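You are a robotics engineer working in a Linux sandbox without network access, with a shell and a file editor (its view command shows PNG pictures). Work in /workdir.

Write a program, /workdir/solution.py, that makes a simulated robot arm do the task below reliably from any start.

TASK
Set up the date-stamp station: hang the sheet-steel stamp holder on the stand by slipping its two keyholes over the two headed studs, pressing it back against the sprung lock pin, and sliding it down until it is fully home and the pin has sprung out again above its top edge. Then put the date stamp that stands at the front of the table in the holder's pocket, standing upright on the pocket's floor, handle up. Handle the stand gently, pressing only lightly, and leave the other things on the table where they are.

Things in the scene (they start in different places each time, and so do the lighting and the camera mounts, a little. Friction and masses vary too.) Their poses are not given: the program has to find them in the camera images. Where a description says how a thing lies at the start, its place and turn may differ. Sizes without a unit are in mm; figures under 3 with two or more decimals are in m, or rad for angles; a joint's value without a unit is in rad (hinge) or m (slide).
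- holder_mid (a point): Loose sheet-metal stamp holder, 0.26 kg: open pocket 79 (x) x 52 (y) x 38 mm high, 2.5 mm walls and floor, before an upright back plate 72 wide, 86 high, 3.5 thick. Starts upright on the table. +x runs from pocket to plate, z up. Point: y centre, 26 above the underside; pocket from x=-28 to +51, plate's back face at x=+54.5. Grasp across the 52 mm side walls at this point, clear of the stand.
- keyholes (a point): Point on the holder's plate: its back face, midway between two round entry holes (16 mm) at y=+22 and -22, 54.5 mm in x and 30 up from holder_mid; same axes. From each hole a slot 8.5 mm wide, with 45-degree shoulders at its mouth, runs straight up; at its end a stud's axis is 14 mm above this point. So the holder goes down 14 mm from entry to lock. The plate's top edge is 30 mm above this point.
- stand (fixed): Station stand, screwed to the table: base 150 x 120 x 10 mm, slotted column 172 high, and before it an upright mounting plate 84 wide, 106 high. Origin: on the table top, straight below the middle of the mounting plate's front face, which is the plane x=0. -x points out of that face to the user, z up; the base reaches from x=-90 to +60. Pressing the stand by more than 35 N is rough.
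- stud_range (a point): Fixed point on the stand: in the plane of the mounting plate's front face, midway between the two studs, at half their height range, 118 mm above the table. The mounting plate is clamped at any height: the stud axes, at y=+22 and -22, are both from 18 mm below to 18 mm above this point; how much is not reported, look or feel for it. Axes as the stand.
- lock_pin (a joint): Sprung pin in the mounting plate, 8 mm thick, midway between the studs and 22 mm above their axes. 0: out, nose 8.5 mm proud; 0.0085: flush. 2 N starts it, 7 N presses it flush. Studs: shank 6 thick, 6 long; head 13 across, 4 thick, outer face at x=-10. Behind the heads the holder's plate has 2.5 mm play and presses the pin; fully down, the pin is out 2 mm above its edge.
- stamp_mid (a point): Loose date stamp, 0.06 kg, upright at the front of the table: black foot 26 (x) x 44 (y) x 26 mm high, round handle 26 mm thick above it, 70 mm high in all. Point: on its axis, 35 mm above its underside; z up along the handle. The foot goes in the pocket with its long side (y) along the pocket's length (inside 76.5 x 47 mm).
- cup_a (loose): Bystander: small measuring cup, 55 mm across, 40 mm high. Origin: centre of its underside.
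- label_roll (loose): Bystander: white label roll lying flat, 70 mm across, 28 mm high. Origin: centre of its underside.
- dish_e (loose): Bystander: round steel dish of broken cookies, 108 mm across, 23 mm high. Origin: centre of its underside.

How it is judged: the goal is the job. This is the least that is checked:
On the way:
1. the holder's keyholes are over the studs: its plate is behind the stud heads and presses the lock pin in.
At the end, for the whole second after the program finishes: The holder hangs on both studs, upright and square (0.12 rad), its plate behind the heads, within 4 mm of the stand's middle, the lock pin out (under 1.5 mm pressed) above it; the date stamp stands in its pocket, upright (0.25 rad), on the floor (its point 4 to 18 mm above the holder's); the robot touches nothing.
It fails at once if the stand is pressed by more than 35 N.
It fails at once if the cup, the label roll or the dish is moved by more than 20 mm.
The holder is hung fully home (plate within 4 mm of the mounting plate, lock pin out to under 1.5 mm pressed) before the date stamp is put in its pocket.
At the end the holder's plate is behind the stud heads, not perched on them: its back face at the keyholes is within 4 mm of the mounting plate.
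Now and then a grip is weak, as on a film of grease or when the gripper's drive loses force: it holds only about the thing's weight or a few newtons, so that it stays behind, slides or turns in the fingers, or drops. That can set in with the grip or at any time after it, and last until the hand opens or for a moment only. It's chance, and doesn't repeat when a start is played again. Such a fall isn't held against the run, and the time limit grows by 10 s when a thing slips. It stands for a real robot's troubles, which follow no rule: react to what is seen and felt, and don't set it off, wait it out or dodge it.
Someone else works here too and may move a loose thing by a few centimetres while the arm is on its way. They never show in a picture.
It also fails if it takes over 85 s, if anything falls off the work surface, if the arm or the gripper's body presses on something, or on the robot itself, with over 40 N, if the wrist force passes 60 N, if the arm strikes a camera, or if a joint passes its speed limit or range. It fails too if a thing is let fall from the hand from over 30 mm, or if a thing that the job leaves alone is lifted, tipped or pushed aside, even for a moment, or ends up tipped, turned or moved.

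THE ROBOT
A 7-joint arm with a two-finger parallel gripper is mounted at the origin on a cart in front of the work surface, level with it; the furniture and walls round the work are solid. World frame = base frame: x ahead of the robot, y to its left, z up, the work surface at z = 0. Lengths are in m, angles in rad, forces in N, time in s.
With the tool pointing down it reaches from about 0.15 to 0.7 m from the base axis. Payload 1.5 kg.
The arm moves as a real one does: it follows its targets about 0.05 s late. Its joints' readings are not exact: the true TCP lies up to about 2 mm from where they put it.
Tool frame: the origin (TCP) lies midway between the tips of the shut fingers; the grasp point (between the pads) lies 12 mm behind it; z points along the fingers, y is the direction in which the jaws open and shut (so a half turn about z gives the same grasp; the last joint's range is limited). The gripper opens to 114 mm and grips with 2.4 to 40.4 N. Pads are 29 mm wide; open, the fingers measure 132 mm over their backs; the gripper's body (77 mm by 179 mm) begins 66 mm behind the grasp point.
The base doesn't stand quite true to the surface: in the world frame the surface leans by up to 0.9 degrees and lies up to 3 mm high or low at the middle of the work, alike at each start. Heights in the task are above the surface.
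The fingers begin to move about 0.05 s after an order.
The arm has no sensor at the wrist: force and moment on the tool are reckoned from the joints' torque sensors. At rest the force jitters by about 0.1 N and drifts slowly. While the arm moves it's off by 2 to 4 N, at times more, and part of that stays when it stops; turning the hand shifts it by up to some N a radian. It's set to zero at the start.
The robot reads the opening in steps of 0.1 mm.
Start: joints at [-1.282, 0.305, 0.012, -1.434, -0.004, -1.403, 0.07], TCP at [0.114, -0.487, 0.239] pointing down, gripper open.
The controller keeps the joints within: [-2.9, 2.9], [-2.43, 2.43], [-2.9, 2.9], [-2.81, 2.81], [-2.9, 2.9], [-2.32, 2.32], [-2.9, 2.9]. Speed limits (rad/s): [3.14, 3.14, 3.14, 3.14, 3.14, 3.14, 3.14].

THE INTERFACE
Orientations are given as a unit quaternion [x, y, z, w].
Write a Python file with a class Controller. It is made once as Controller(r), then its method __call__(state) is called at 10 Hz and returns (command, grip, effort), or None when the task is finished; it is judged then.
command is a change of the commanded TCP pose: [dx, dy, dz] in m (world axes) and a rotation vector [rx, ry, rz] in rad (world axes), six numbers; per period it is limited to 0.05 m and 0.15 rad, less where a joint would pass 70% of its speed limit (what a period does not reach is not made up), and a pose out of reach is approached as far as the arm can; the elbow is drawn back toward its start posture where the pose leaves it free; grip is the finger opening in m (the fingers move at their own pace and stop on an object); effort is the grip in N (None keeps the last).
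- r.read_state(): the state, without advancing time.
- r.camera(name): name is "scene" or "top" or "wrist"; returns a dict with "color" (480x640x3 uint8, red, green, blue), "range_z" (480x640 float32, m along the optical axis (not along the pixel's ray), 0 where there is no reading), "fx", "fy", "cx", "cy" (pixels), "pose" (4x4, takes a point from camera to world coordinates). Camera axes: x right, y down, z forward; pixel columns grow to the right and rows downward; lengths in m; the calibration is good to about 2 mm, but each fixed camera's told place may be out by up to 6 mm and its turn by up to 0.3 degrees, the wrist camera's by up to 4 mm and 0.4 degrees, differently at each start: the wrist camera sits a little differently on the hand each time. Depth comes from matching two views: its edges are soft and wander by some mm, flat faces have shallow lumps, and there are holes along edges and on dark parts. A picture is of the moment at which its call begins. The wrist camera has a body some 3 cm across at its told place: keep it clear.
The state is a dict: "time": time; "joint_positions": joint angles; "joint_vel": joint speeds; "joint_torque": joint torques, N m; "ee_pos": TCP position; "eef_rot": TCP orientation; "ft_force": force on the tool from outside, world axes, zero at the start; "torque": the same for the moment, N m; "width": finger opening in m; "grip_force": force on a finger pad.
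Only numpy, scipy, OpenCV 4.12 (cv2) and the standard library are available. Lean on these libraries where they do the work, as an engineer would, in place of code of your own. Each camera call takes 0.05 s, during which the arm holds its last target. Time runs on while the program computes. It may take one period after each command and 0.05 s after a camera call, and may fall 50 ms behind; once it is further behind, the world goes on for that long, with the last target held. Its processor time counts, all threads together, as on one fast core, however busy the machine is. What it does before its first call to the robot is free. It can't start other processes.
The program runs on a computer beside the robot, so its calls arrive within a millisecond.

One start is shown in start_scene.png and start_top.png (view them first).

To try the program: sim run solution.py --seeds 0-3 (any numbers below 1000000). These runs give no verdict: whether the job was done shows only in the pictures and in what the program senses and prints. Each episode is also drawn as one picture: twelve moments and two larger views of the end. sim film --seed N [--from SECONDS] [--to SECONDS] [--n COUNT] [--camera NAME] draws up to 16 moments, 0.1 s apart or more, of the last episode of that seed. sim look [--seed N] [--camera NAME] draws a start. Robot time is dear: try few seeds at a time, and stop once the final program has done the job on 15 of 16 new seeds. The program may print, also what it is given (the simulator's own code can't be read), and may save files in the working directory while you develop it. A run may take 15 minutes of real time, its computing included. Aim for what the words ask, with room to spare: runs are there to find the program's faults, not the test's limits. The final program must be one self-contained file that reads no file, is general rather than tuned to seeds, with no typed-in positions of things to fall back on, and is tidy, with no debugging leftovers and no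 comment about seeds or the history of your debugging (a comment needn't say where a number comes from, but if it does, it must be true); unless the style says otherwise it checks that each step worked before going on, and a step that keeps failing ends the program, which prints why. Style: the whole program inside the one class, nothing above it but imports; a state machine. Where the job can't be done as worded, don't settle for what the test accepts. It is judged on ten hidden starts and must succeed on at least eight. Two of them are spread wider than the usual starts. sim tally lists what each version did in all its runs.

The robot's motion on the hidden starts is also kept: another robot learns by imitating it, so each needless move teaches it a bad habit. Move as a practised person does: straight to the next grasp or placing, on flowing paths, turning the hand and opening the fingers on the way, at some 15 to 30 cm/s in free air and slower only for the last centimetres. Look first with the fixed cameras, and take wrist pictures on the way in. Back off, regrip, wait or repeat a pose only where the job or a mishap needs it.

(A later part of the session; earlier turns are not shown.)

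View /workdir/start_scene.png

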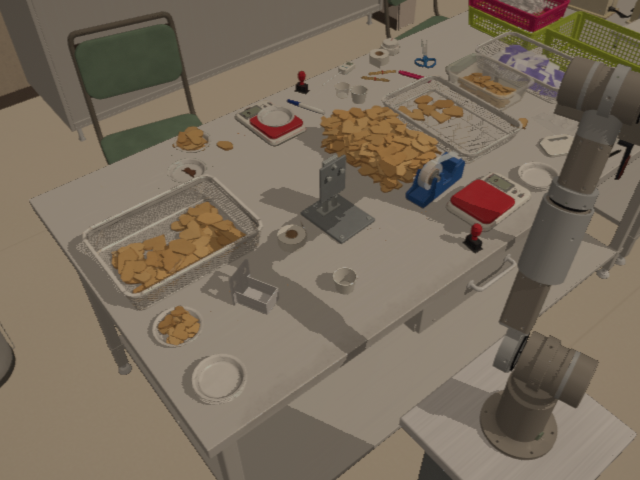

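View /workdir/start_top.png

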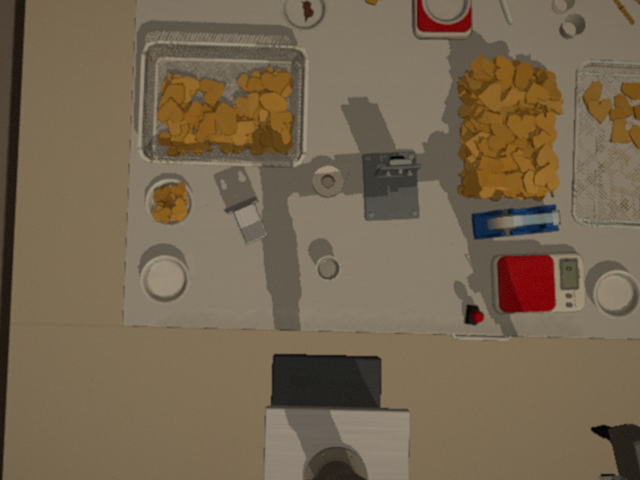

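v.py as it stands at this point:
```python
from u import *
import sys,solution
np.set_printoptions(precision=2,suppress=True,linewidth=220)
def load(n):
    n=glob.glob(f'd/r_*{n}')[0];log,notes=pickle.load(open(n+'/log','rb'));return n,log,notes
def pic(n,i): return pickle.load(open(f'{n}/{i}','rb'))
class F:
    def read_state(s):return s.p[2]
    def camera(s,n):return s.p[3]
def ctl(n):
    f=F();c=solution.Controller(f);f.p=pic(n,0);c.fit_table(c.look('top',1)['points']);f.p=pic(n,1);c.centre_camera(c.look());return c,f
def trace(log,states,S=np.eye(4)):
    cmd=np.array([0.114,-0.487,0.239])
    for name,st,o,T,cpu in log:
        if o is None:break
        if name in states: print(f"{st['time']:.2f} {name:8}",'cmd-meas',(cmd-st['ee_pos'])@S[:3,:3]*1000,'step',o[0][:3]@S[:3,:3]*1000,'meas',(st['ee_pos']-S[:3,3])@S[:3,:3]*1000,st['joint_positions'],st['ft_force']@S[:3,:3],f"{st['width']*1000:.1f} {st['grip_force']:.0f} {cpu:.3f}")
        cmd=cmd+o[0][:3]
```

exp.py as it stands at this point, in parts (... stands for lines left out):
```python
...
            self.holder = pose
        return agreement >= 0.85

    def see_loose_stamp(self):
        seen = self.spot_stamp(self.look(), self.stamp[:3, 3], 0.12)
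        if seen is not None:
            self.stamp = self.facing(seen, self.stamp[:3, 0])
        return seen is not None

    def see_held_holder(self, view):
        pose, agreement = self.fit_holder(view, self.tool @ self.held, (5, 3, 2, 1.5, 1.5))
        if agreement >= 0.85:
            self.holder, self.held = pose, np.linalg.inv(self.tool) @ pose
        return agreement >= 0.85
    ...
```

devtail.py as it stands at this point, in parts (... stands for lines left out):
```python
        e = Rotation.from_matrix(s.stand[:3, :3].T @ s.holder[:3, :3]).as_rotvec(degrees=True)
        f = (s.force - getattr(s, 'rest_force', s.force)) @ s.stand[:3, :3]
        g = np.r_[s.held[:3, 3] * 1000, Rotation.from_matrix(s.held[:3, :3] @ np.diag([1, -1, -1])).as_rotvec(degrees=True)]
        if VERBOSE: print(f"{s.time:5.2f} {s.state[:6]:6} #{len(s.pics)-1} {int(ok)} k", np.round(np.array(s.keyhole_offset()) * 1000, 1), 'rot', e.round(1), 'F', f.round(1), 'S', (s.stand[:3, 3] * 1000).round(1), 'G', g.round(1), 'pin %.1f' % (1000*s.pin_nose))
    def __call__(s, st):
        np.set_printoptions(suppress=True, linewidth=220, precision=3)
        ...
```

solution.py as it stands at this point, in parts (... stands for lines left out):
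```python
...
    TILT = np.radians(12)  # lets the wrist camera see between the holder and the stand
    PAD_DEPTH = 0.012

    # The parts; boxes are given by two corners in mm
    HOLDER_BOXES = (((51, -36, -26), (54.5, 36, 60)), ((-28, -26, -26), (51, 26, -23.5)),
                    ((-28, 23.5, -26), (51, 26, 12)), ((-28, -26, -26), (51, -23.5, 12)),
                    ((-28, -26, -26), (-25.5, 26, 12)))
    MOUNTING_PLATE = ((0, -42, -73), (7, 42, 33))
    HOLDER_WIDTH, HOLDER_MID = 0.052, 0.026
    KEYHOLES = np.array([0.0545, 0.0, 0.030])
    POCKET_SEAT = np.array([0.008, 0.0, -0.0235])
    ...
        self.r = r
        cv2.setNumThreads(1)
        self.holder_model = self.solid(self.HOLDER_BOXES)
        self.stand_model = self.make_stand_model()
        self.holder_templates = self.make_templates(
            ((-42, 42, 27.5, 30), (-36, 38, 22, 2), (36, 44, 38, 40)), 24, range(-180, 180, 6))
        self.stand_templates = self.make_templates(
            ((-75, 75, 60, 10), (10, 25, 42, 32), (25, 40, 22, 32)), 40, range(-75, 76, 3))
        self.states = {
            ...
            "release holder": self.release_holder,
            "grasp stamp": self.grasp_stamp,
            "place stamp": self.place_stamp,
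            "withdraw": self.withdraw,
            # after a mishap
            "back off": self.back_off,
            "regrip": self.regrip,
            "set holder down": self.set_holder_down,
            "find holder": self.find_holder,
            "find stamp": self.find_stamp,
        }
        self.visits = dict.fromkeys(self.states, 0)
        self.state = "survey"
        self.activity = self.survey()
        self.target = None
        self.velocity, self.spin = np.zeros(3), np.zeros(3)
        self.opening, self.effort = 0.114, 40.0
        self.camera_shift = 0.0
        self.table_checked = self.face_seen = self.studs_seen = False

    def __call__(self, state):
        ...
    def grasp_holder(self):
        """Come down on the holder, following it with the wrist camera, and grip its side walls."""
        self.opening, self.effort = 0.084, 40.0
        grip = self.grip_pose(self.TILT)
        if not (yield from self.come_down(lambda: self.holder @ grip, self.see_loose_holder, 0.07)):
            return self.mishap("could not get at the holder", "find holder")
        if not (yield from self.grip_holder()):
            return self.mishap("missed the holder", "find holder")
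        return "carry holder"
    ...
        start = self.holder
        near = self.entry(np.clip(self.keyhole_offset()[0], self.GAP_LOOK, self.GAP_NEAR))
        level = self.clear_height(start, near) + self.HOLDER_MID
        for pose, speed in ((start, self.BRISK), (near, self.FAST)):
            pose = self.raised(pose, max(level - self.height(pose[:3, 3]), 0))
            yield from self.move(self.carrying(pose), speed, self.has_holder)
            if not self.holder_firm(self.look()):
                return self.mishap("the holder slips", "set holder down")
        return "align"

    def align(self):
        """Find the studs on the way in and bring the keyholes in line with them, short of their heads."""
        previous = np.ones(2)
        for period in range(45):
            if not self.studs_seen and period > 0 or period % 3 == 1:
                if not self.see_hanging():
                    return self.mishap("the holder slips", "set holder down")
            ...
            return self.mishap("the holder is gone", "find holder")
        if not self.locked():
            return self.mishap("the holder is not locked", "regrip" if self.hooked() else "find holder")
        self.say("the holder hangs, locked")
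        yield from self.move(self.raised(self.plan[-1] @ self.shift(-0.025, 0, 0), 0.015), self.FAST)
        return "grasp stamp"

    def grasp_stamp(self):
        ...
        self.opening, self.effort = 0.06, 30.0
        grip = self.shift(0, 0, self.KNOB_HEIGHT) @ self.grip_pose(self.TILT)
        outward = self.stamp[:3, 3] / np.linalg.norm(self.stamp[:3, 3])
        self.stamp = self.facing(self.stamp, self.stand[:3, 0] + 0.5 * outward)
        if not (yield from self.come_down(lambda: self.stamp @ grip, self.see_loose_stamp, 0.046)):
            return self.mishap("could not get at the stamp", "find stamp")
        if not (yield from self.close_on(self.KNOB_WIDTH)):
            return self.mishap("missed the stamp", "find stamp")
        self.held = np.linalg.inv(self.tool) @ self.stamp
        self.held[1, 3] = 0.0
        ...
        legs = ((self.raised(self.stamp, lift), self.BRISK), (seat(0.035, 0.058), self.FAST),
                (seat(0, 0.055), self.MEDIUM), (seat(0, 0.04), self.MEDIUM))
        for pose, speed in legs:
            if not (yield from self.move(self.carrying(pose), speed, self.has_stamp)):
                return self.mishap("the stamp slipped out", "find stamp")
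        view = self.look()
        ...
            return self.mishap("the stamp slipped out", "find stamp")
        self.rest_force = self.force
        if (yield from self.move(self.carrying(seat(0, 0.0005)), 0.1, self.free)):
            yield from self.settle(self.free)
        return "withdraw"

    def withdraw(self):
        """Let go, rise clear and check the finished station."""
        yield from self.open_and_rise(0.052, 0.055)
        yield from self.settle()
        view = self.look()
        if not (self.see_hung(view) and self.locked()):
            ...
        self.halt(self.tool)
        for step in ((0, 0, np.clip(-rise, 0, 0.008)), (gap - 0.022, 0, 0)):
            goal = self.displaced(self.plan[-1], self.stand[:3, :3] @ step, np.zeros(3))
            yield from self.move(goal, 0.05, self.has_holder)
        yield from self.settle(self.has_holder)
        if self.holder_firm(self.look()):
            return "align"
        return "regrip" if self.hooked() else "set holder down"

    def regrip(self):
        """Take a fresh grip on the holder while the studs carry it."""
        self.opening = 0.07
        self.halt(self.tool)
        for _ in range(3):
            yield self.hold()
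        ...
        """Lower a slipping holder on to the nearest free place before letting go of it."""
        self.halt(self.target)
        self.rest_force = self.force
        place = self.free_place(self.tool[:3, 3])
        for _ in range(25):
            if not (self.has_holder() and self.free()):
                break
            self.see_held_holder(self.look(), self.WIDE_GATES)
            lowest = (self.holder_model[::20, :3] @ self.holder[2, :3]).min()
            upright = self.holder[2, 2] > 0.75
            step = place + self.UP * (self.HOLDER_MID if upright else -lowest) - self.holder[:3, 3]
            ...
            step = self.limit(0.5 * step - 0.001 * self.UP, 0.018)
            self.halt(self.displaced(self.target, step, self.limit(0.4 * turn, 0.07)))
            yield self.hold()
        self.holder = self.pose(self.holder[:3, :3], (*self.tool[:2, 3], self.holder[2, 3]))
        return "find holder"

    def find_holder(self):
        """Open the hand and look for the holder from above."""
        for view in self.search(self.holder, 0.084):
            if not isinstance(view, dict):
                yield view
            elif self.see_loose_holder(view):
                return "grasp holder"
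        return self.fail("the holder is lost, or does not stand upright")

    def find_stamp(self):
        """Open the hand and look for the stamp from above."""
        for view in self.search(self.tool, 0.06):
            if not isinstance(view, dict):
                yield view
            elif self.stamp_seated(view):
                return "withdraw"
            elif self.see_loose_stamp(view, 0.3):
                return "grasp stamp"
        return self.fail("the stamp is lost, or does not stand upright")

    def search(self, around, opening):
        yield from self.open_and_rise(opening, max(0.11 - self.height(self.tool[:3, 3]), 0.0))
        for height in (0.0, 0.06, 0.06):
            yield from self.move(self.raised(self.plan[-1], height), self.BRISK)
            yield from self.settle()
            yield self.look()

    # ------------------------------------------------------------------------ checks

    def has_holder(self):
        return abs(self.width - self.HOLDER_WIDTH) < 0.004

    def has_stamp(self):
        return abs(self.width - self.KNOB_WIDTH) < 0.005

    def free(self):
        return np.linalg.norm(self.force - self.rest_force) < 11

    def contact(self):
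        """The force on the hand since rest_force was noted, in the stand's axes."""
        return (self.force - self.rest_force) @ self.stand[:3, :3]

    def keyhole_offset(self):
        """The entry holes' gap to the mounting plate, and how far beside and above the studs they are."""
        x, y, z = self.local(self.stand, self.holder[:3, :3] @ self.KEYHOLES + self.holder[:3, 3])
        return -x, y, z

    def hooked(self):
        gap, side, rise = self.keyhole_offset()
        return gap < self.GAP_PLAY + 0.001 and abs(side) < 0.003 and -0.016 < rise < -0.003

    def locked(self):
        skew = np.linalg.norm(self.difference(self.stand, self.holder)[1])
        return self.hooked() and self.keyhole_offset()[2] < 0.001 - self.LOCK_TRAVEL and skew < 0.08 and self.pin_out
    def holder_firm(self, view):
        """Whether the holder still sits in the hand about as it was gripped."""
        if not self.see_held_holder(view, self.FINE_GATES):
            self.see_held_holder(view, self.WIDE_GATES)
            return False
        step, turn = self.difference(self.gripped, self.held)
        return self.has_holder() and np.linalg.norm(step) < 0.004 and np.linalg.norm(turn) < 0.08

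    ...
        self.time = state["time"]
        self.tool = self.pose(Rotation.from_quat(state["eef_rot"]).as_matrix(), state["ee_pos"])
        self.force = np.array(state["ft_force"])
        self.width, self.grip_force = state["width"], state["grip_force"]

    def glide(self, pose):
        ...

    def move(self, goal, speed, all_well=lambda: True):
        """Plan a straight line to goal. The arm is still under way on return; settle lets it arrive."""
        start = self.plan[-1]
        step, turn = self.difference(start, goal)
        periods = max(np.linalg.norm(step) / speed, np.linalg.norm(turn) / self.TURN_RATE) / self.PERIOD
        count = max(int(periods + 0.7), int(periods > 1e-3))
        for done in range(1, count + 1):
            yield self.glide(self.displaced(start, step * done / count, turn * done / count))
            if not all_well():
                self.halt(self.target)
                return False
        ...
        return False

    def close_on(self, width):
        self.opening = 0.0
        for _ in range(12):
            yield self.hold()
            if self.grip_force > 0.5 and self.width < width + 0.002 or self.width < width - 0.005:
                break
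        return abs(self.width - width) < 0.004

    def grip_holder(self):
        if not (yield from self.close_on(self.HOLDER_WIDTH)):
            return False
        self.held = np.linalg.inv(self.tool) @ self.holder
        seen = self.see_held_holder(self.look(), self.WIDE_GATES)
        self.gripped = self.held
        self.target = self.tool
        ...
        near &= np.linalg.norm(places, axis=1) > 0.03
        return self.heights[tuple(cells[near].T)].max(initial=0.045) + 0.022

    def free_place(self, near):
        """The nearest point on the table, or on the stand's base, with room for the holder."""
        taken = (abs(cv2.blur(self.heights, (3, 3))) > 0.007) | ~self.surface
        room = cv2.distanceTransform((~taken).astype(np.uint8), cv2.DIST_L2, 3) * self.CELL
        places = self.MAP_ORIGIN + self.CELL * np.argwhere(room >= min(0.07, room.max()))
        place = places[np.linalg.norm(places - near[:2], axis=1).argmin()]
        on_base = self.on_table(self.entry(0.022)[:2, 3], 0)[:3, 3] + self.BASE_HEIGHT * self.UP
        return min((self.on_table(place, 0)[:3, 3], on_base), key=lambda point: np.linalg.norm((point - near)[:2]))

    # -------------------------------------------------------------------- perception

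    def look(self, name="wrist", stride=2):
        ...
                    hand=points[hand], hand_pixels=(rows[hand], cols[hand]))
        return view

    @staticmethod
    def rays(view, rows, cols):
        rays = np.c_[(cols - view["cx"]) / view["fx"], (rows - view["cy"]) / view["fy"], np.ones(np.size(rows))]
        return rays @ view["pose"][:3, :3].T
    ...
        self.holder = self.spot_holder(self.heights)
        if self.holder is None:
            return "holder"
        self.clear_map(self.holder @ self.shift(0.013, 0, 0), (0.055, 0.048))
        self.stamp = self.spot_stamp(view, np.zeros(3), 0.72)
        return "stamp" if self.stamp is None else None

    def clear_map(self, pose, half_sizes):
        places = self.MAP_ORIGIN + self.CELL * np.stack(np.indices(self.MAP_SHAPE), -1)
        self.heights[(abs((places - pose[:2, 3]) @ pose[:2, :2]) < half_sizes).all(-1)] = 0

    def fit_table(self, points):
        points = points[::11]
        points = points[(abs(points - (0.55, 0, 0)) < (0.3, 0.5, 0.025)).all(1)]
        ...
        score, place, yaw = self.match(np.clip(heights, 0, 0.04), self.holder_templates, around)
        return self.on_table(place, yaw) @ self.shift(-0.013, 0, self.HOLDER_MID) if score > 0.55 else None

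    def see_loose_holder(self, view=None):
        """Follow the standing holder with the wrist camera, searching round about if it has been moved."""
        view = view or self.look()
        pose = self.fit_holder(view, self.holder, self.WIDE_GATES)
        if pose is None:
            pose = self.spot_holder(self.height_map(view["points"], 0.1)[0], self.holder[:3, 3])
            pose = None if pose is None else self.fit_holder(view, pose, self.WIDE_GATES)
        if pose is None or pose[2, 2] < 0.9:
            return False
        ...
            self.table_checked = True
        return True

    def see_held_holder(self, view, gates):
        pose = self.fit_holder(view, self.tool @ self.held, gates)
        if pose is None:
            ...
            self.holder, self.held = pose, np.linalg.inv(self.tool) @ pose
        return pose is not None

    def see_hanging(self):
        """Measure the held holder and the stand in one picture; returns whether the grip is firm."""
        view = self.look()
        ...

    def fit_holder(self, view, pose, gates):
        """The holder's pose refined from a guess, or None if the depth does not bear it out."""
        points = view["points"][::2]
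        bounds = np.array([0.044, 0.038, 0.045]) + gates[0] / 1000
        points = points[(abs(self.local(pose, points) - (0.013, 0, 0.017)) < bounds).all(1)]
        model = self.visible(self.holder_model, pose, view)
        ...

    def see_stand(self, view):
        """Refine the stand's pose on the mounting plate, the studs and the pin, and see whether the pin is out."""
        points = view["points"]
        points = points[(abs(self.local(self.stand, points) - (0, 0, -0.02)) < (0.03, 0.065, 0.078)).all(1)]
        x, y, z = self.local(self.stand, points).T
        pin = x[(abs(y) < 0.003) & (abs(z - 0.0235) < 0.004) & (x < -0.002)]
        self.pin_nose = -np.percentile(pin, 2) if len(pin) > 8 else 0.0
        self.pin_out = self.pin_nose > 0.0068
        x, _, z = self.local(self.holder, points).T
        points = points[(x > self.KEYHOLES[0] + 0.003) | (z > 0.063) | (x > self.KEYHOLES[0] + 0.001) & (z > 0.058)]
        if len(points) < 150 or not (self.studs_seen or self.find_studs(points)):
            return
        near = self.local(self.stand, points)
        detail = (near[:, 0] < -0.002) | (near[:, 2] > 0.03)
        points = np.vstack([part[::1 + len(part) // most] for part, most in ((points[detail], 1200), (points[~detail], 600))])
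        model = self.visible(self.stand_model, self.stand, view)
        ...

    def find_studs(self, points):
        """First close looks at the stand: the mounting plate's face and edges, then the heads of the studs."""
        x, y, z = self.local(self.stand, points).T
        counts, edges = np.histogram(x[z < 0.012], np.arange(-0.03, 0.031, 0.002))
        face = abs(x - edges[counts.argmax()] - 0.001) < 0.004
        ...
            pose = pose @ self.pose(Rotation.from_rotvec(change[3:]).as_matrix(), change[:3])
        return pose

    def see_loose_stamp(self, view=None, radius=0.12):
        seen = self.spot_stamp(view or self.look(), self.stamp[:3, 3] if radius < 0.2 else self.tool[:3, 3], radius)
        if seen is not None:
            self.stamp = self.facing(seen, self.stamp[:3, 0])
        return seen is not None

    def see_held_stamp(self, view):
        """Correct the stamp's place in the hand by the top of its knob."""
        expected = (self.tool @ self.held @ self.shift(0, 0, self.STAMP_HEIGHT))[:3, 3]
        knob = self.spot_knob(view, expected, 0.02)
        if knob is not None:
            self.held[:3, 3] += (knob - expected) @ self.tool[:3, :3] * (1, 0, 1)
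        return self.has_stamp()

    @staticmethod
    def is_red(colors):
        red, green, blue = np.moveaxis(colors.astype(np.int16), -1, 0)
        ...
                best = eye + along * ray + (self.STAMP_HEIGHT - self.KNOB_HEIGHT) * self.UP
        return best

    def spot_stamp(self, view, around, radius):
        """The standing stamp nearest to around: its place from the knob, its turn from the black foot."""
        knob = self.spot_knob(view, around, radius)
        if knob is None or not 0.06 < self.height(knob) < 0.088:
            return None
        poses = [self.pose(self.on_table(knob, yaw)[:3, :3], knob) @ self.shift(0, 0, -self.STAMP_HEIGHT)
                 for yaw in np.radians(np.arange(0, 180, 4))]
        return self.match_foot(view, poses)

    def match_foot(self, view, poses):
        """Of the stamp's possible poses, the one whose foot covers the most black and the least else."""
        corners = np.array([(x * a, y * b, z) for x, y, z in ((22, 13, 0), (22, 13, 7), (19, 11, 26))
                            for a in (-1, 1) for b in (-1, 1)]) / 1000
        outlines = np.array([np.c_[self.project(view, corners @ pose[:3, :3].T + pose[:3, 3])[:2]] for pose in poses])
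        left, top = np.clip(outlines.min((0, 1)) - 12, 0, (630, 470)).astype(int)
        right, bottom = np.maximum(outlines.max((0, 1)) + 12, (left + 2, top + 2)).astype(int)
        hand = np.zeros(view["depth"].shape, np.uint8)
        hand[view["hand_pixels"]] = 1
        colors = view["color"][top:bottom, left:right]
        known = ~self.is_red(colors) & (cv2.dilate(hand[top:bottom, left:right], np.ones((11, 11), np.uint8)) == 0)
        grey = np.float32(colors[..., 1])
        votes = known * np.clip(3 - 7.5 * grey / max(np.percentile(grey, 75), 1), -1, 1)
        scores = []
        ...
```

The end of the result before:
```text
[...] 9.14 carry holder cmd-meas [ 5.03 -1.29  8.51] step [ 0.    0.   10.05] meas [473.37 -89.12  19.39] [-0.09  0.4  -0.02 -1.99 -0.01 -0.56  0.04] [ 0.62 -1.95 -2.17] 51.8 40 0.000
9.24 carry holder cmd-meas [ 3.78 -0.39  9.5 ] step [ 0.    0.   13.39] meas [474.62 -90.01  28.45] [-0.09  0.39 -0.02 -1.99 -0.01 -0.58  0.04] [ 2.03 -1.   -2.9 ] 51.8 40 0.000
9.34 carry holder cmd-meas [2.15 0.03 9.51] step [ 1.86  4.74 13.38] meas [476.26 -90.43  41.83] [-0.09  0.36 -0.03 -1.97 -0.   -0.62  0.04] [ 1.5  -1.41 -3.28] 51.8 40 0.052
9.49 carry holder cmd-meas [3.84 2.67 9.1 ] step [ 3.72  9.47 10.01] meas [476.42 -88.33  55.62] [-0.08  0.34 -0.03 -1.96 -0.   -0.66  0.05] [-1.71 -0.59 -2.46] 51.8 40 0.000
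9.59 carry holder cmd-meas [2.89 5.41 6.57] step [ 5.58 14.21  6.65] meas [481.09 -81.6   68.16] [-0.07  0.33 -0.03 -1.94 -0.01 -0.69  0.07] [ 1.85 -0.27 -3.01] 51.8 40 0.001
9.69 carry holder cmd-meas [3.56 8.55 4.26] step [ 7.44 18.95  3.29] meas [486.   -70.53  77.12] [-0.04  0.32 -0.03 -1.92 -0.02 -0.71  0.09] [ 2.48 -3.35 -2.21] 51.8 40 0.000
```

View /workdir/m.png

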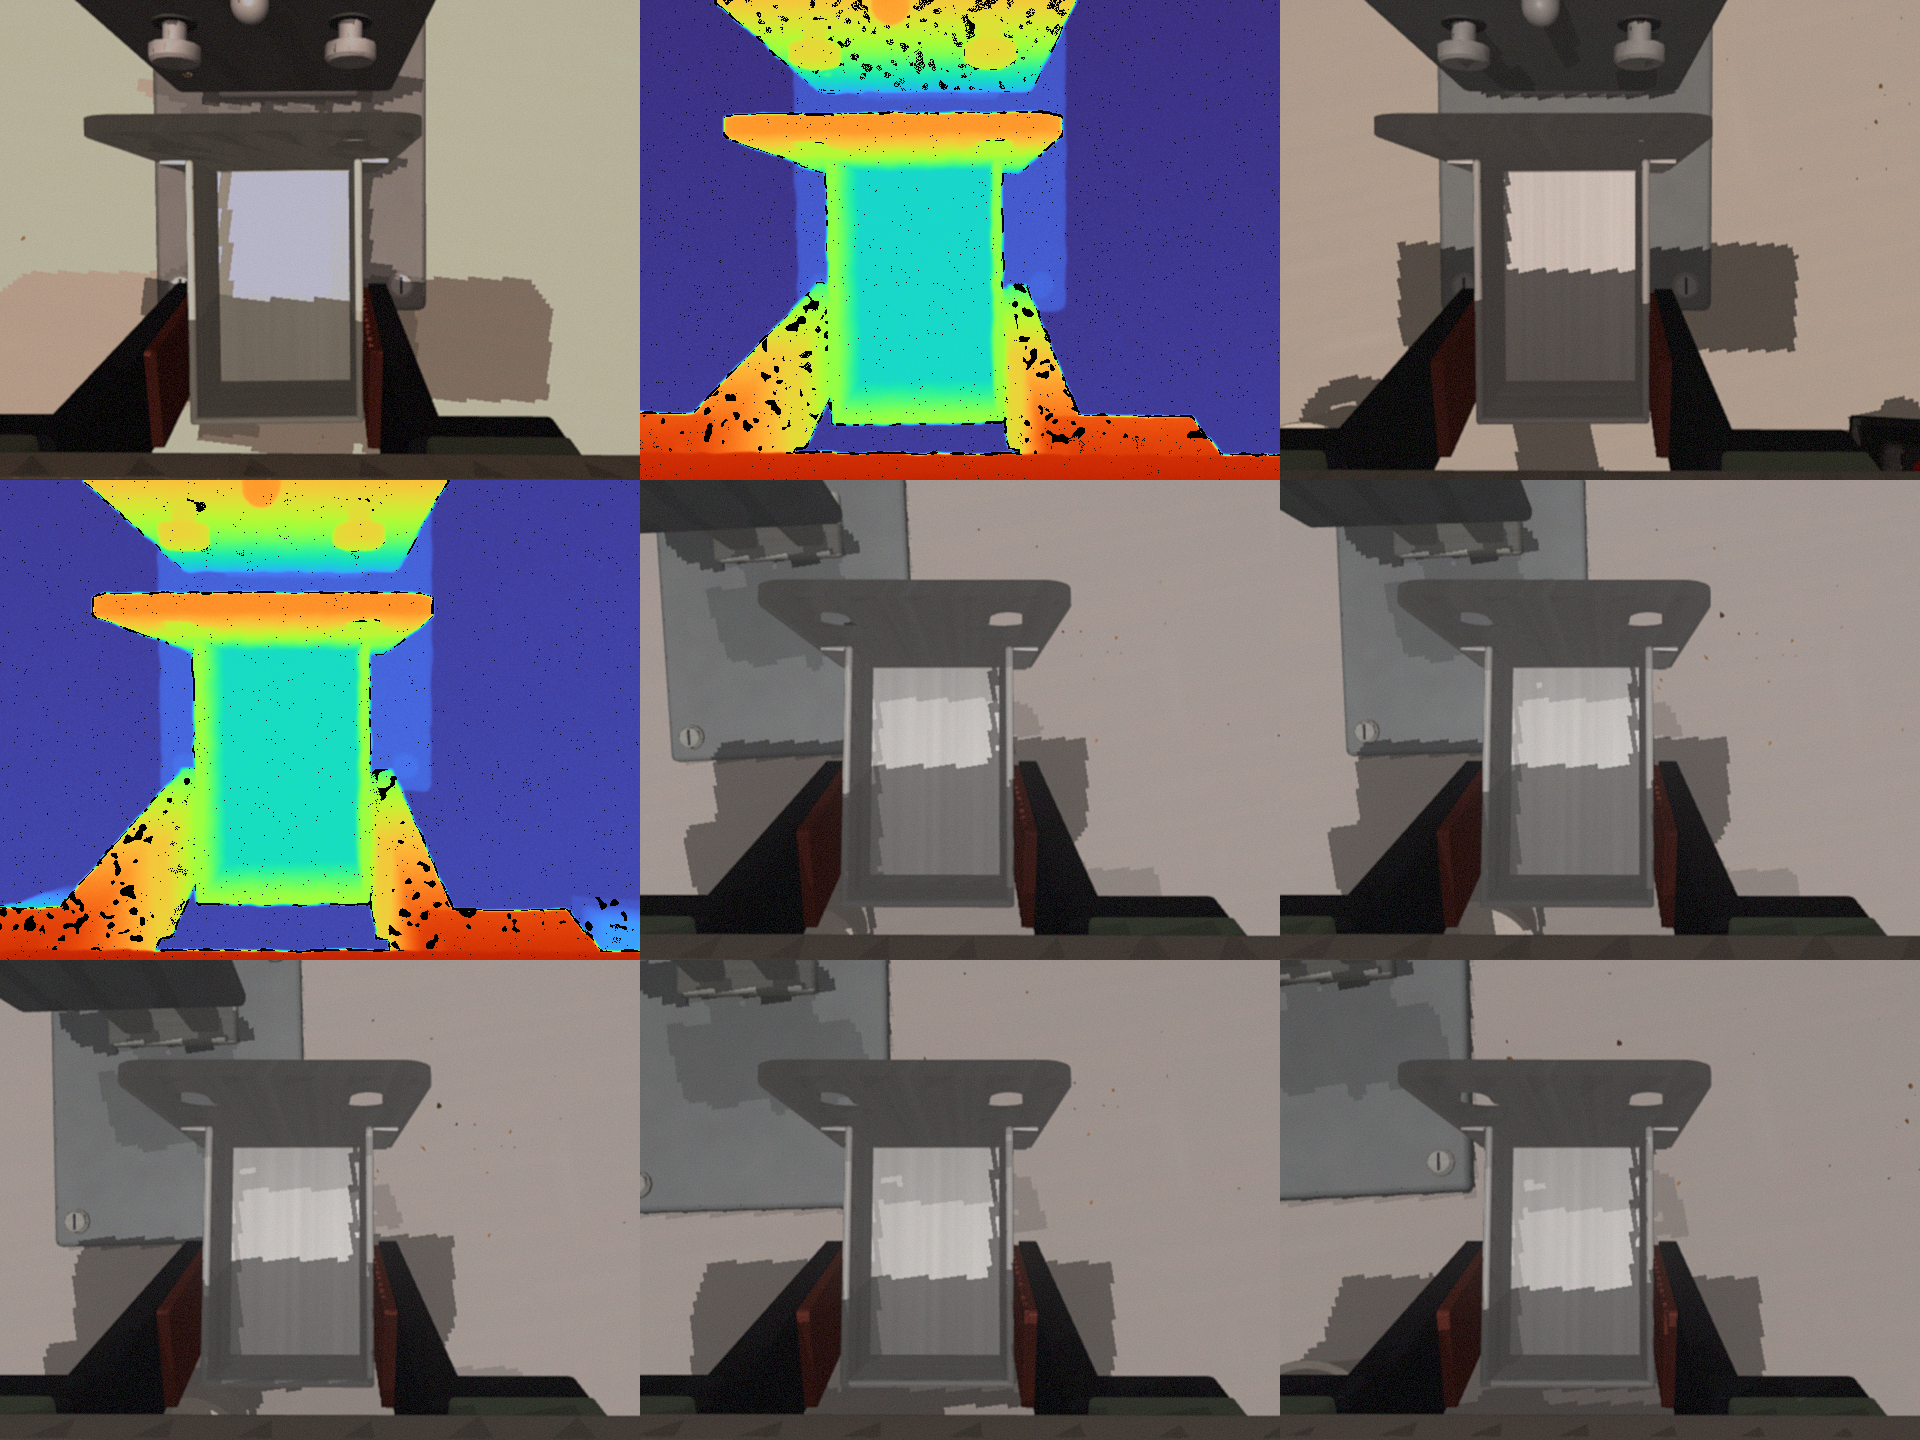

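```bash
cd /workdir; python3 - <<'E'
s=open('solution.py').read()
def rep(a,b,n=1):
    global s
    assert s.count(a)==n,(a,s.count(a)); s=s.replace(a,b)
def between(a,b,new):
    global s
    i=s.index(a);j=s.index(b,i);s=s[:i]+new+s[j:]

rep('''    # The parts; boxes''','''    # The arm's shoulder height and the lengths of its upper arm, forearm and hand
    SHOULDER, UPPER_ARM, FOREARM, HAND = 0.202, 0.438, 0.372, 0.319

    # The parts; boxes''')
rep("HOLDER_WIDTH, HOLDER_MID = 0.052, 0.026","HOLDER_LENGTH, HOLDER_WIDTH, HOLDER_MID = 0.0825, 0.052, 0.026")
rep('''        self.stand_model = self.make_stand_model()
''','''        self.stand_model = self.make_stand_model()
        self.hand_model = self.solid((((-38.5, -90, -160), (38.5, 90, -78)), ((38.5, -5, -185), (90, 35, -145)),
                                      ((-50, -60, -340), (50, 60, -160))), 20)[:, :3]
''')
rep('''            "withdraw": self.withdraw,
''','''            "inspect": self.inspect,
''')
rep('''            "find stamp": self.find_stamp,
''','''            "find stamp": self.find_stamp,
            "reposition holder": self.reposition_holder,
            "reposition stamp": self.reposition_stamp,
''')
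rep("self.table_checked = self.face_seen = self.studs_seen = False","self.table_checked = self.studs_seen = self.pin_out = False")
rep('''        self.width, self.grip_force = state''','''        self.width, self.grip_force = state''')
rep('''        grip = self.grip_pose(self.TILT)
        if not''','''        grip = self.grip_pose(self.TILT)
        if self.holder[2, 2] < 0.9 or self.awkward(self.holder @ grip):
            return self.mishap("the holder lies badly for hanging", "reposition holder")
        if not''')
between("        for pose, speed in ((start, self.BRISK)",'        return "align"','''        start, near = (self.raised(pose, max(level - self.height(pose[:3, 3]), 0)) for pose in (start, near))
        stages = 1 + int(self.distance(start, near) / 0.25)
        for stage, pose in enumerate(self.line(start, near, stages)):
            yield from self.move(self.carrying(pose), self.FAST if stage else self.BRISK, self.holding)
            if not self.holder_firm(self.look()):
                return self.mishap("the holder slips", "set holder down")
''')
rep("            if not self.studs_seen and period > 0 or period % 3 == 1:","            if period % 3 == 1 or period > 0 and not self.studs_seen:")
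rep('''        self.say("the holder hangs, locked")
''','''        self.say("the holder hangs, locked")
        self.mark_map(self.holder, (0.03, 0.03), self.height(self.holder[:3, 3]) + 0.012)
''')
rep('''        self.stamp = self.facing(self.stamp, self.stand[:3, 0] + 0.5 * outward)
''','''        self.stamp = self.facing(self.stamp, self.stand[:3, 0] + 0.5 * outward)
        self.mark_map(self.stamp_home, (0.035, 0.035), 0.0)
        if self.stamp[2, 2] < 0.9 or self.awkward(self.stamp @ grip):
            return self.mishap("the stamp lies badly for placing", "reposition stamp")
''')
rep('''            yield from self.settle(self.free)
        return "withdraw"

    def withdraw(self):
        """Let go, rise clear and check the finished station."""
        yield from self.open_and_rise(0.052, 0.055)
''','''            yield from self.settle(self.free)
        yield from self.open_and_rise(0.052, 0.055)
        return "inspect"

    def inspect(self):
        """Check the finished station from above."""
''')
s=s.replace("self.has_holder()","self.holding()").replace("self.has_holder","self.holding").replace("self.has_stamp()","self.holding()").replace("self.has_stamp","self.holding")
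between("    def has_holder(self):","    def free(self):",'''    def holding(self):
        return -0.008 < self.width - self.held_width < 0.004

''')
rep('''    def free(self):
        return np.linalg.norm(self.force - self.rest_force) < 11''','''    def free(self, most=11):
        return np.linalg.norm(self.force - self.rest_force) < most''')
rep('''        self.opening = 0.0
        for _ in range(12):''','''        self.opening, self.held_width = 0.0, width
        for _ in range(12):''')
rep("            if self.grip_force > 0.5 and self.width < width + 0.002 or self.width < width - 0.005:","            if self.grip_force > 0.5 and self.width < width + 0.002 or self.width < width - 0.008:")
rep("        return abs(self.width - width) < 0.004","        return self.holding()")
rep("            self.see_held_holder(self.look(), self.WIDE_GATES)\n            lowest","            self.see_slipped_holder(self.look())\n            lowest")
rep("            self.see_held_holder(view, self.WIDE_GATES)\n            return False","            self.see_slipped_holder(view)\n            return False")
rep("        place = self.free_place(self.tool[:3, 3])\n",'''        on_base = self.on_table(self.entry(0.022)[:2, 3], 0)[:3, 3] + self.BASE_HEIGHT * self.UP
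        place = min(self.free_places(0.01)[0], on_base, key=lambda point: np.linalg.norm((point - self.tool[:3, 3])[:2]))
''')
rep("        self.holder = self.pose(self.holder[:3, :3], (*self.tool[:2, 3], self.holder[2, 3]))\n","")
between("    def find_holder(self):","    # ------------------------------------------------------------------------ checks",'''    def find_holder(self):
        """Open the hand and look for the holder from ever higher."""
        for attempt in range(3):
            yield from self.rise_to_look(attempt, 0.084)
            view = self.look()
            if self.see_loose_holder(view, self.tool[:3, 3]) or self.see_fallen_holder(view):
                return "regrip" if self.hooked() else "grasp holder"
        return self.fail("the holder is lost")

    def find_stamp(self):
        """Open the hand and look for the stamp from ever higher."""
        for attempt in range(3):
            yield from self.rise_to_look(attempt, 0.07)
            view = self.look()
            if self.stamp_seated(view):
                return "inspect"
            stamp = self.spot_stamp(view, self.tool[:3, 3], 0.3)
            if stamp is not None:
                self.stamp = stamp
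                return "grasp stamp"
        return self.fail("the stamp is lost, or lies where it cannot be gripped")

    def reposition_holder(self):
        """Stand the holder on a free place, facing the stand."""
        on_side = abs(self.holder[2, 1]) > 0.7
        point = (0.013, 0.012 * np.sign(self.holder[2, 1]), 0, 1) if on_side else (0, 0, 0, 1)
        picks = self.grasps((self.holder @ point)[:3], self.holder[:3, 0 if on_side else 1])
        surface = self.holder_model[::20, :3] @ self.holder[:3, :3].T + self.holder[:3, 3]
        picks = [pick for pick in picks if self.local(pick, surface)[:, 2].min() > -0.075]
        yaws = np.arctan2(self.stand[1, 0], self.stand[0, 0]) + np.radians([0, 35, -35, 70, -70])
        width = self.HOLDER_LENGTH if on_side else self.HOLDER_WIDTH
        placed = yield from self.transfer(self.holder, picks, width, yaws, self.HOLDER_MID)
        if placed is None:
            return self.fail("there is no safe way to pick up the holder")
        self.holder = placed
        return "find holder"

    def reposition_stamp(self):
        """Stand the stamp on a free place."""
        knob = (self.stamp @ (0, 0, self.KNOB_HEIGHT, 1))[:3]
        if self.stamp[2, 2] > 0.9:
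            axes = [np.array([np.cos(yaw), np.sin(yaw), 0]) for yaw in np.radians(range(0, 180, 30))]
        else:
            axes = [np.cross(self.UP, self.stamp[:3, 2])]
        picks = [pick for axis in axes for pick in self.grasps(knob, axis / np.linalg.norm(axis))]
        placed = yield from self.transfer(self.stamp, picks, self.KNOB_WIDTH, np.radians(range(0, 360, 30)), 0.0)
        if placed is None:
            return self.fail("there is no safe way to pick up the stamp")
        self.stamp = placed
        return "find stamp"

''')
between("    def free_place(self, near):","    # -------------------------------------------------------------------- perception",'''    # ---------------------------------------------------------- moving a fallen thing

    def rise_to_look(self, attempt, opening):
        """Open the hand, or go on from the last look: higher and further back each time."""
        if attempt == 0:
            yield from self.open_and_rise(opening, 0.0)
        here = self.plan[-1]
        goal = self.raised(here, max(0.115 + 0.055 * attempt - self.height(here[:3, 3]), 0.03 * attempt))
        yield from self.move(goal @ self.shift(-0.025 * attempt, 0, 0), self.BRISK)
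        yield from self.settle()

    def transfer(self, thing, picks, width, yaws, height):
        """Pick a thing up and stand it on a free place at one of the yaws, its origin height above the table.

        If the hand has no room to turn it upright from where it lies, it is only laid down
        elsewhere, pointing sideways. Returns the pose it was put in, or None if neither can be done.
        """
        self.opening, self.effort = min(width + 0.03, 0.114), 40.0
        places = self.free_places(0.04)[:12]
        upright = [self.on_table(place, yaw) @ self.shift(0, 0, height) for place in places for yaw in yaws]
        heading, above = np.arctan2(thing[1, 2], thing[0, 2]), thing[2, 3] - self.support(thing[:3, 3])
        lying = [self.displaced(thing, place + above * self.UP - thing[:3, 3],
                                (np.arctan2(place[1], place[0]) + side - heading) * self.UP)
                 for place in places for side in (np.pi / 2, -np.pi / 2)]
        plan = self.plan_transfer(thing, picks, upright) or self.plan_transfer(thing, picks, lying)
        if plan is None:
            return None
        pick, put = plan
        yield from self.move(self.raised(pick, 0.1), self.BRISK)
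        yield from self.lower_to(pick)
        if (yield from self.close_on(width)):
            for pose in (self.raised(pick, 0.1), self.raised(put, 0.1)):
                if not (yield from self.move(pose, self.BRISK, self.holding)):
                    break
            else:
                yield from self.lower_to(self.raised(put, -0.004))
        yield from self.open_and_rise(width + 0.03, 0.05)
        placed = put @ np.linalg.inv(pick) @ thing
        above = self.on_table(placed[:3, 3], np.arctan2(placed[1, 3], placed[0, 3])) @ self.shift(0, 0, 0.14)
        yield from self.move(self.raised(self.plan[-1], 0.05), self.BRISK)
        yield from self.move(above @ self.grip_pose(self.TILT), self.BRISK)
        yield from self.settle()
        return placed

    def lower_to(self, goal):
        """Descend to goal, slowly at the last, and stop at a touch."""
        self.rest_force = self.force
        if (yield from self.move(self.raised(goal, 0.015), self.MEDIUM, self.free)):
            yield from self.settle(self.free)
            self.rest_force = self.force
            yield from self.move(goal, 0.03, lambda: self.free(6))
            yield from self.settle(lambda: self.free(6))
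        self.halt(self.target)

    def plan_transfer(self, thing, picks, goals):
        """The pair of tool poses, picking and putting, with the least turning that the arm has room for."""
        picks = [pick for pick in picks if self.passable(self.tool, self.raised(pick, 0.1), pick)]
        options = []
        for pick in picks:
            for goal in goals:
                put = goal @ np.linalg.inv(thing) @ pick
                if put[2, 2] < -0.4:
                    turning = 3 - np.trace(put[:3, :3] @ pick[:3, :3].T)
                    options.append((0.3 * turning + 3 * max(pick[2, 2], put[2, 2]) + 4 * self.distance(pick, put), pick, put))
        for _, pick, put in sorted(options, key=lambda option: option[0]):
            if self.passable(self.raised(pick, 0.1), self.raised(put, 0.1), put):
                return pick, put
        return None

    def grasps(self, point, axis):
        """Tool poses that grip point across axis, at various leans, with the fingertips clear of the table."""
        down = axis * axis[2] - self.UP
        poses = []
        for lean in np.radians([0, 15, -15, 30, -30, 45, -45, 55, -55]):
            z = Rotation.from_rotvec(lean * axis).apply(down / np.linalg.norm(down))
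            tips = point + self.PAD_DEPTH * z
            tips[2] = max(tips[2], self.support(point) + 0.003 + 0.0145 * abs(np.sin(lean)))
            poses += [self.pose(np.c_[np.cross(y, z), y, z], tips) for y in (axis, -axis)]
        return poses

    def passable(self, *poses):
        """Whether the wrist can follow the straight lines through these tool poses with the hand clear of everything."""
        for start, end in reversed(list(zip(poses, poses[1:]))):
            for pose in self.line(end, start, 8)[:-1]:
                roll, bend, twist = self.wrist_angles(pose)
                if not (abs(roll) < 2.2 and 0.3 < bend < 2.15 and abs(twist) < 2.6 and self.clearance(pose, True) > 0):
                    return False
        return True

    def awkward(self, grasp):
        """Whether a grasp lies beyond the last joint's range, or brings the hand's body against something."""
        roll, _, twist = self.wrist_angles(grasp)
        return abs((roll + twist + np.pi) % (2 * np.pi) - np.pi) > 2.6 or self.clearance(grasp, False) < 0

    def wrist_angles(self, tool):
        """The last three joints for a tool pose, roughly, with the elbow up; out of reach, the bend is past its range."""
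        x, y, z = tool[:3, 3] - self.HAND * tool[:3, 2] - self.SHOULDER * self.UP
        reach = np.linalg.norm((x, y, z))
        if reach > 0.97 * (self.UPPER_ARM + self.FOREARM):
            return 0.0, np.pi, 0.0
        slope = np.arccos(z / reach) + np.arccos(np.clip(
            (self.FOREARM ** 2 + reach ** 2 - self.UPPER_ARM ** 2) / (2 * self.FOREARM * reach), -1, 1))
        forearm = Rotation.from_euler("ZY", (np.arctan2(y, x), slope))
        return (forearm.inv() * Rotation.from_matrix(tool[:3, :3] * (-1, -1, 1))).as_euler("ZYZ")

    def clearance(self, tool, with_fingers):
        """How far the hand stays above the table and what stands on it."""
        fingers = [(x, side * (self.opening / 2 + 0.005), z) for x in (-0.01, 0.01) for side in (-1, 1) for z in (-0.012, -0.045)]
        points = np.vstack([self.hand_model, fingers]) if with_fingers else self.hand_model
        points = points @ tool[:3, :3].T + tool[:3, 3]
        cells = np.clip((points[:, :2] - self.MAP_ORIGIN) / self.CELL, 0, np.array(self.MAP_SHAPE) - 1).astype(int)
        return (self.height(points) - self.obstacles[tuple(cells.T)]).min()

    def support(self, point):
        """The z of the table, or of the stand's base, under a point."""
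        x, y, _ = self.local(self.stand, point)
        return point[2] - self.height(point) + self.BASE_HEIGHT * (-0.09 < x < 0.06 and abs(y) < 0.06)

    def free_places(self, spacing):
        """Points on the table with room for the holder and within easy reach, nearest to the hand first."""
        taken = (abs(cv2.blur(self.heights, (3, 3))) > 0.007) | ~self.surface
        room = cv2.distanceTransform(np.uint8(~taken), cv2.DIST_L2, 3) * self.CELL
        stride = round(spacing / self.CELL)
        room = room[::stride, ::stride]
        places = self.MAP_ORIGIN + self.CELL * stride * np.stack(np.indices(room.shape), -1)
        room = room * (abs(np.linalg.norm(places, axis=-1) - 0.52) < 0.13)
        places = places[room >= min(0.065, room.max())]
        order = np.linalg.norm(places - self.tool[:2, 3], axis=1).argsort()
        return [self.on_table(place, 0)[:3, 3] for place in places[order[:20]]]

''')
rep('''        self.clear_map(self.holder @ self.shift(0.013, 0, 0), (0.055, 0.048))
        self.stamp = self.spot_stamp(view, np.zeros(3), 0.72)
''','''        self.mark_map(self.holder @ self.shift(0.013, 0, 0), (0.055, 0.048), 0.0)
        self.stamp = self.stamp_home = self.spot_stamp(view, np.zeros(3), 0.72)
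''')
between("    def clear_map(","    def fit_table(",'''    def mark_map(self, pose, half_sizes, height):
        """Set the height of a rectangle of the map. Obstacles are the map with a margin; thin walls read too low in it."""
        corners = np.array([(-1, -1), (-1, 1), (1, 1), (1, -1)]) * half_sizes @ pose[:2, :2].T + pose[:2, 3]
        cells = np.int32(np.round((corners - self.MAP_ORIGIN) / self.CELL))
        cv2.fillConvexPoly(self.heights, np.ascontiguousarray(cells[:, ::-1]), float(height))
        solid = np.where(cv2.blur(self.heights, (2, 2)) > 0.016, np.maximum(self.heights + 0.005, 0.045), 0)
        self.obstacles = cv2.dilate(np.float32(solid), cv2.getStructuringElement(cv2.MORPH_ELLIPSE, (9, 9)))

''')
rep("    def see_loose_holder(self, view=None):","    def see_loose_holder(self, view=None, around=None):")
rep('''            pose = self.spot_holder(self.height_map(view["points"], 0.1)[0], self.holder[:3, 3])
''','''            heights = self.height_map(view["points"], 0.1)[0]
            pose = self.spot_holder(heights, self.holder[:3, 3] if around is None else around)
''')
between("    def see_held_holder(","    def see_hanging(",'''    def see_fallen_holder(self, view):
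        """Look for the holder, on any of its faces, in the largest patch that stands out from the map."""
        heights = self.height_map(view["points"], 0.12)[0]
        count, labels = cv2.connectedComponents(cv2.dilate(np.uint8(heights > self.obstacles + 0.016), np.ones((3, 3), np.uint8)))
        if count < 2:
            return False
        patch = np.argwhere(labels == 1 + np.bincount(labels.ravel())[1:].argmax())
        middle, _, angle = cv2.minAreaRect(np.float32(patch))
        place = self.on_table(self.MAP_ORIGIN + self.CELL * np.array(middle), 0)[:3, 3]
        place[2] = self.support(place)
        points = view["points"][::7]
        points = points[(np.linalg.norm((points - place)[:, :2], axis=1) < 0.08) & (points[:, 2] > place[2] + 0.014)]
        most, surface = 0.3 * len(points), cKDTree(self.holder_model[:, :3])
        for rest in ((0, 0, 0), (0, 90, 0), (0, -90, 0), (90, 0, -7), (-90, 0, 7)):
            lying = Rotation.from_euler("XYZ", rest, degrees=True)
            model = lying.apply(self.holder_model[::10, :3])
            floor = model[:, 2].min()
            model = model[model[:, 2] > floor + 0.016]
            centre = np.r_[(model.min(0) + model.max(0))[:2] / 2, floor]
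            for yaw in np.radians(angle + np.arange(0, 360, 90)):
                guess = self.pose(Rotation.from_rotvec(yaw * self.UP).as_matrix(), place) @ self.pose(lying.as_matrix(), -centre)
                pose = self.fit_holder(view, guess, self.WIDE_GATES[:2] + self.WIDE_GATES)
                explained = 0 if pose is None else np.sum(surface.query(self.local(pose, points))[0] < 0.002)
                if explained > most:
                    most, self.holder = explained, pose
        return most > 0.3 * len(points)

    def see_held_holder(self, view, gates, guess=None):
        pose = self.fit_holder(view, self.tool @ self.held if guess is None else guess, gates)
        if pose is not None:
            self.holder, self.held = pose, np.linalg.inv(self.tool) @ pose
        return pose is not None

    def see_slipped_holder(self, view):
        """Find a holder that has stayed behind, or has slid and sagged between the fingers."""
        carried = self.tool @ self.held
        sagged = [self.displaced(carried, -0.02 * sag * self.UP, sag * carried[:3, 1]) for sag in (0.4, 0.8, 1.2)]
        if not any(self.see_held_holder(view, self.WIDE_GATES, guess) for guess in [carried, self.holder, *sagged]):
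            self.holder = carried

''')
rep('''        points = view["points"]
        points = points[(abs(self.local(self.stand''','''        points = view["points"][self.height(view["points"]) > self.BASE_HEIGHT + 0.01]
        points = points[(abs(self.local(self.stand''')
between("        x, y, z = self.local(self.stand, points).T\n        pin =","        if len(points) < 150",'''        x, _, z = self.local(self.holder, points).T
        points = points[(x > self.KEYHOLES[0] + 0.003) | (z > 0.0625) | (x > self.KEYHOLES[0] + 0.001) & (z > 0.058)]
        x, y, z = self.local(self.stand, points).T
        pin = x[(abs(y) < 0.003) & (abs(z - 0.0235) < 0.004) & (x < -0.002)]
        self.pin_out = len(pin) > 8 and np.percentile(pin, 2) < -0.0065
''')
between("    def see_loose_stamp(","    def see_held_stamp(",'''    def see_loose_stamp(self):
        """Follow the standing stamp with the wrist camera."""
        seen = self.spot_stamp(self.look(), self.stamp[:3, 3], 0.12)
        if seen is None or seen[2, 2] < 0.9:
            return False
        self.stamp = self.facing(seen, self.stamp[:3, 0])
        return True

''')
between("    def spot_stamp(","    def match_foot(",'''    def spot_stamp(self, view, around, radius):
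        """The stamp nearest to around, standing or lying: its place from the knob, its turn from the black foot."""
        knob = self.spot_knob(view, around, radius)
        if knob is None:
            return None
        height = knob[2] - self.support(knob)
        if abs(height - self.STAMP_HEIGHT) < 0.012:
            poses = [self.pose(self.on_table(knob, yaw)[:3, :3], knob) @ self.shift(0, 0, -self.STAMP_HEIGHT)
                     for yaw in np.radians(np.arange(0, 180, 4))]
        elif height < 0.045:
            middle = knob - self.KNOB_WIDTH / 2 * self.UP
            poses = [self.pose(Rotation.from_euler("ZYZ", (yaw, slope, roll)).as_matrix(), middle)
                     @ self.shift(0, 0, -self.KNOB_HEIGHT)
                     for roll, half_foot in ((np.pi / 2, 0.013), (0.0, 0.022))
                     for slope in [np.arccos((height - self.KNOB_WIDTH / 2 - half_foot) / self.KNOB_HEIGHT)]
                     for yaw in np.radians(np.arange(0, 360, 3))]
        else:
            return None
        return self.match_foot(view, poses)

''')
rep('''        count = max(int(periods + 0.7), int(periods > 1e-3))
        for done in range(1, count + 1):
            yield self.glide(self.displaced(start, step * done / count, turn * done / count))
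''','''        for pose in self.line(self.plan[-1], goal, max(int(periods + 0.7), int(periods > 1e-3)))[1:]:
            yield self.glide(pose)
''')
rep('''        start = self.plan[-1]
        step, turn = self.difference(start, goal)
''','''        step, turn = self.difference(self.plan[-1], goal)
''')
rep('''    @staticmethod
    def difference(''','''    def line(self, start, end, count):
        """The poses that divide the straight way from start to end into count parts, both ends included."""
        step, turn = self.difference(start, end)
        return [self.displaced(start, share * step, share * turn) for share in np.linspace(0, 1, count + 1)]

    @staticmethod
    def difference(''')
open('solution.py','w').write(s)
s=open('devtail.py').read()
s=s.replace("'pin %.1f' % (1000*s.pin_nose)","s.pin_out");open('devtail.py','w').write(s)
E
cat > t1.py <<'E'
from v import *
for n in sorted(glob.glob('d/r_*')):
    log,notes=pickle.load(open(n+'/log','rb'))
    f=F();c=solution.Controller(f);f.p=pic(n,0);v=c.look();c.centre_camera(v)
    x,y,z=c.local(c.tool,v['hand']).T;fx=np.percentile(x[(z>-.035)&(z<-.008)],90)*1000
    f.p=pic(n,1);m=c.see_table(c.look('top',1))
    g=c.holder@c.grip_pose(c.TILT);a=(c.wrist_angles(g),c.clearance(g,False),c.awkward(g))
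    c.mark_map(c.entry(0.002),(.03,.03),.09);c.mark_map(c.stamp,(.035,.035),0)
    st=c.facing(c.stamp,c.stand[:3,0]+.5*c.stamp[:3,3]/np.linalg.norm(c.stamp[:3,3]));g=st@c.shift(0,0,.057)@c.grip_pose(c.TILT)
    yaw=lambda T:round(np.degrees(np.arctan2(T[1,0],T[0,0])))
    print(n[-4:],m,'fx %.1f'%fx,'S',c.stand[:2,3],yaw(c.stand),'H',c.holder[:2,3],yaw(c.holder),a[0],'%.3f'%a[1],a[2],'St',c.local(c.stand,st[:3,3])[:2],yaw(st),c.wrist_angles(g),'%.3f'%c.clearance(g,False),c.awkward(g),len(c.free_places(.04)))
E
OMP_NUM_THREADS=1 python3 t1.py
```

```text
1615 None fx 13.5 S [0.61 0.01] -3 H [0.42 0.18] 6 [-0.14  0.54  0.47] 0.085 False St [-0.13 -0.24] -64 [-0.22  0.75  0.91] 0.116 False 20
1616 None fx 16.7 S [ 0.68 -0.09] -6 H [0.41 0.27] -12 [-0.27  0.63  1.09] 0.040 False St [-0.18 -0.04] -28 [-0.11  0.64  0.4 ] 0.116 False 20
1618 None fx 13.5 S [ 0.71 -0.04] -6 H [ 0.41 -0.13] 24 [ 0.28  0.59 -1.06] 0.085 False St [-0.36  0.22] 48 [ 0.14  0.6  -0.5 ] 0.116 False 20
1613 None fx 14.0 S [ 0.68 -0.02] 3 H [ 0.4  -0.18] -6 [ 0.13  0.52 -0.46] 0.085 False St [-0.3  0.3] 0 [-0.21  0.68  0.85] 0.083 False 20
1721 None fx 11.4 S [ 0.6 -0.1] -12 H [ 0.38 -0.25] 24 [ 0.29  0.69 -1.35] 0.040 False St [-0.24  0.19] -36 [-0.26  0.74  1.28] 0.116 False 17
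1722 None fx 10.5 S [ 0.66 -0.11] -12 H [0.39 0.15] -6 [-0.21  0.52  0.72] 0.085 False St [-0.25 -0.03] 16 [ 0.19  0.61 -0.72] 0.071 False 20
1718 None fx 12.7 S [ 0.7  -0.06] 6 H [0.42 0.17] 0 [-0.16  0.55  0.58] 0.085 False St [-0.2  0. ] -40 [-0.19  0.7   0.75] 0.116 False 20
1719 None fx 13.6 S [ 0.7  -0.03] 6 H [0.37 0.23] 30 [-0.    0.5   0.02] 0.085 False St [-0.27 -0.18] -64 [-0.21  0.72  0.85] 0.116 False 20
1759 None fx 15.1 S [ 0.7  -0.11] -9 H [ 0.52 -0.1 ] -6 [ 0.03  0.58 -0.12] 0.085 False St [-0.27  0.17] 64 [ 0.27  0.75 -1.21] 0.079 False 20
1775 None fx 12.1 S [ 0.65 -0.09] 9 H [0.5 0.1] 18 [ 0.05  0.58 -0.17] 0.085 False St [-0.19 -0.08] -72 [-0.25  0.79  1.14] 0.116 False 20
1767 None fx 13.6 S [ 0.63 -0.01] -6 H [ 0.52 -0.13] -12 [ 0.01  0.61 -0.06] 0.085 False St [-0.15  0.24] -84 [-0.2   1.15  2.12] 0.079 False 20
1783 None fx 14.3 S [ 0.63 -0.13] -12 H [0.4  0.16] 6 [-0.11  0.51  0.4 ] 0.048 False St [-0.21  0.05] 64 [ 0.28  0.82 -1.52] 0.083 False 20
1796 None fx 11.5 S [ 0.69 -0.04] -3 H [ 0.47 -0.15] 30 [ 0.25  0.68 -1.11] 0.085 False St [-0.33  0.28] 92 [ 0.27  0.78 -1.32] 0.116 False 20
1804 None fx 15.9 S [ 0.66 -0.05] -3 H [0.46 0.14] 18 [ 0.02  0.54 -0.04] 0.048 False St [-0.14 -0.13] 32 [ 0.23  0.82 -1.13] 0.116 False 20
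1813 None fx 11.6 S [ 0.56 -0.11] -9 H [0.44 0.14] 12 [-0.03  0.49  0.13] 0.040 False St [-0.16 -0.13] -100 [-0.29  0.79  1.57] 0.116 False 20
1822 None fx 12.9 S [ 0.71 -0.08] -12 H [0.5  0.13] 12 [-0.01  0.56  0.05] 0.048 False St [-0.25 -0.03] 0 [ 0.05  0.59 -0.19] 0.071 False 20
```

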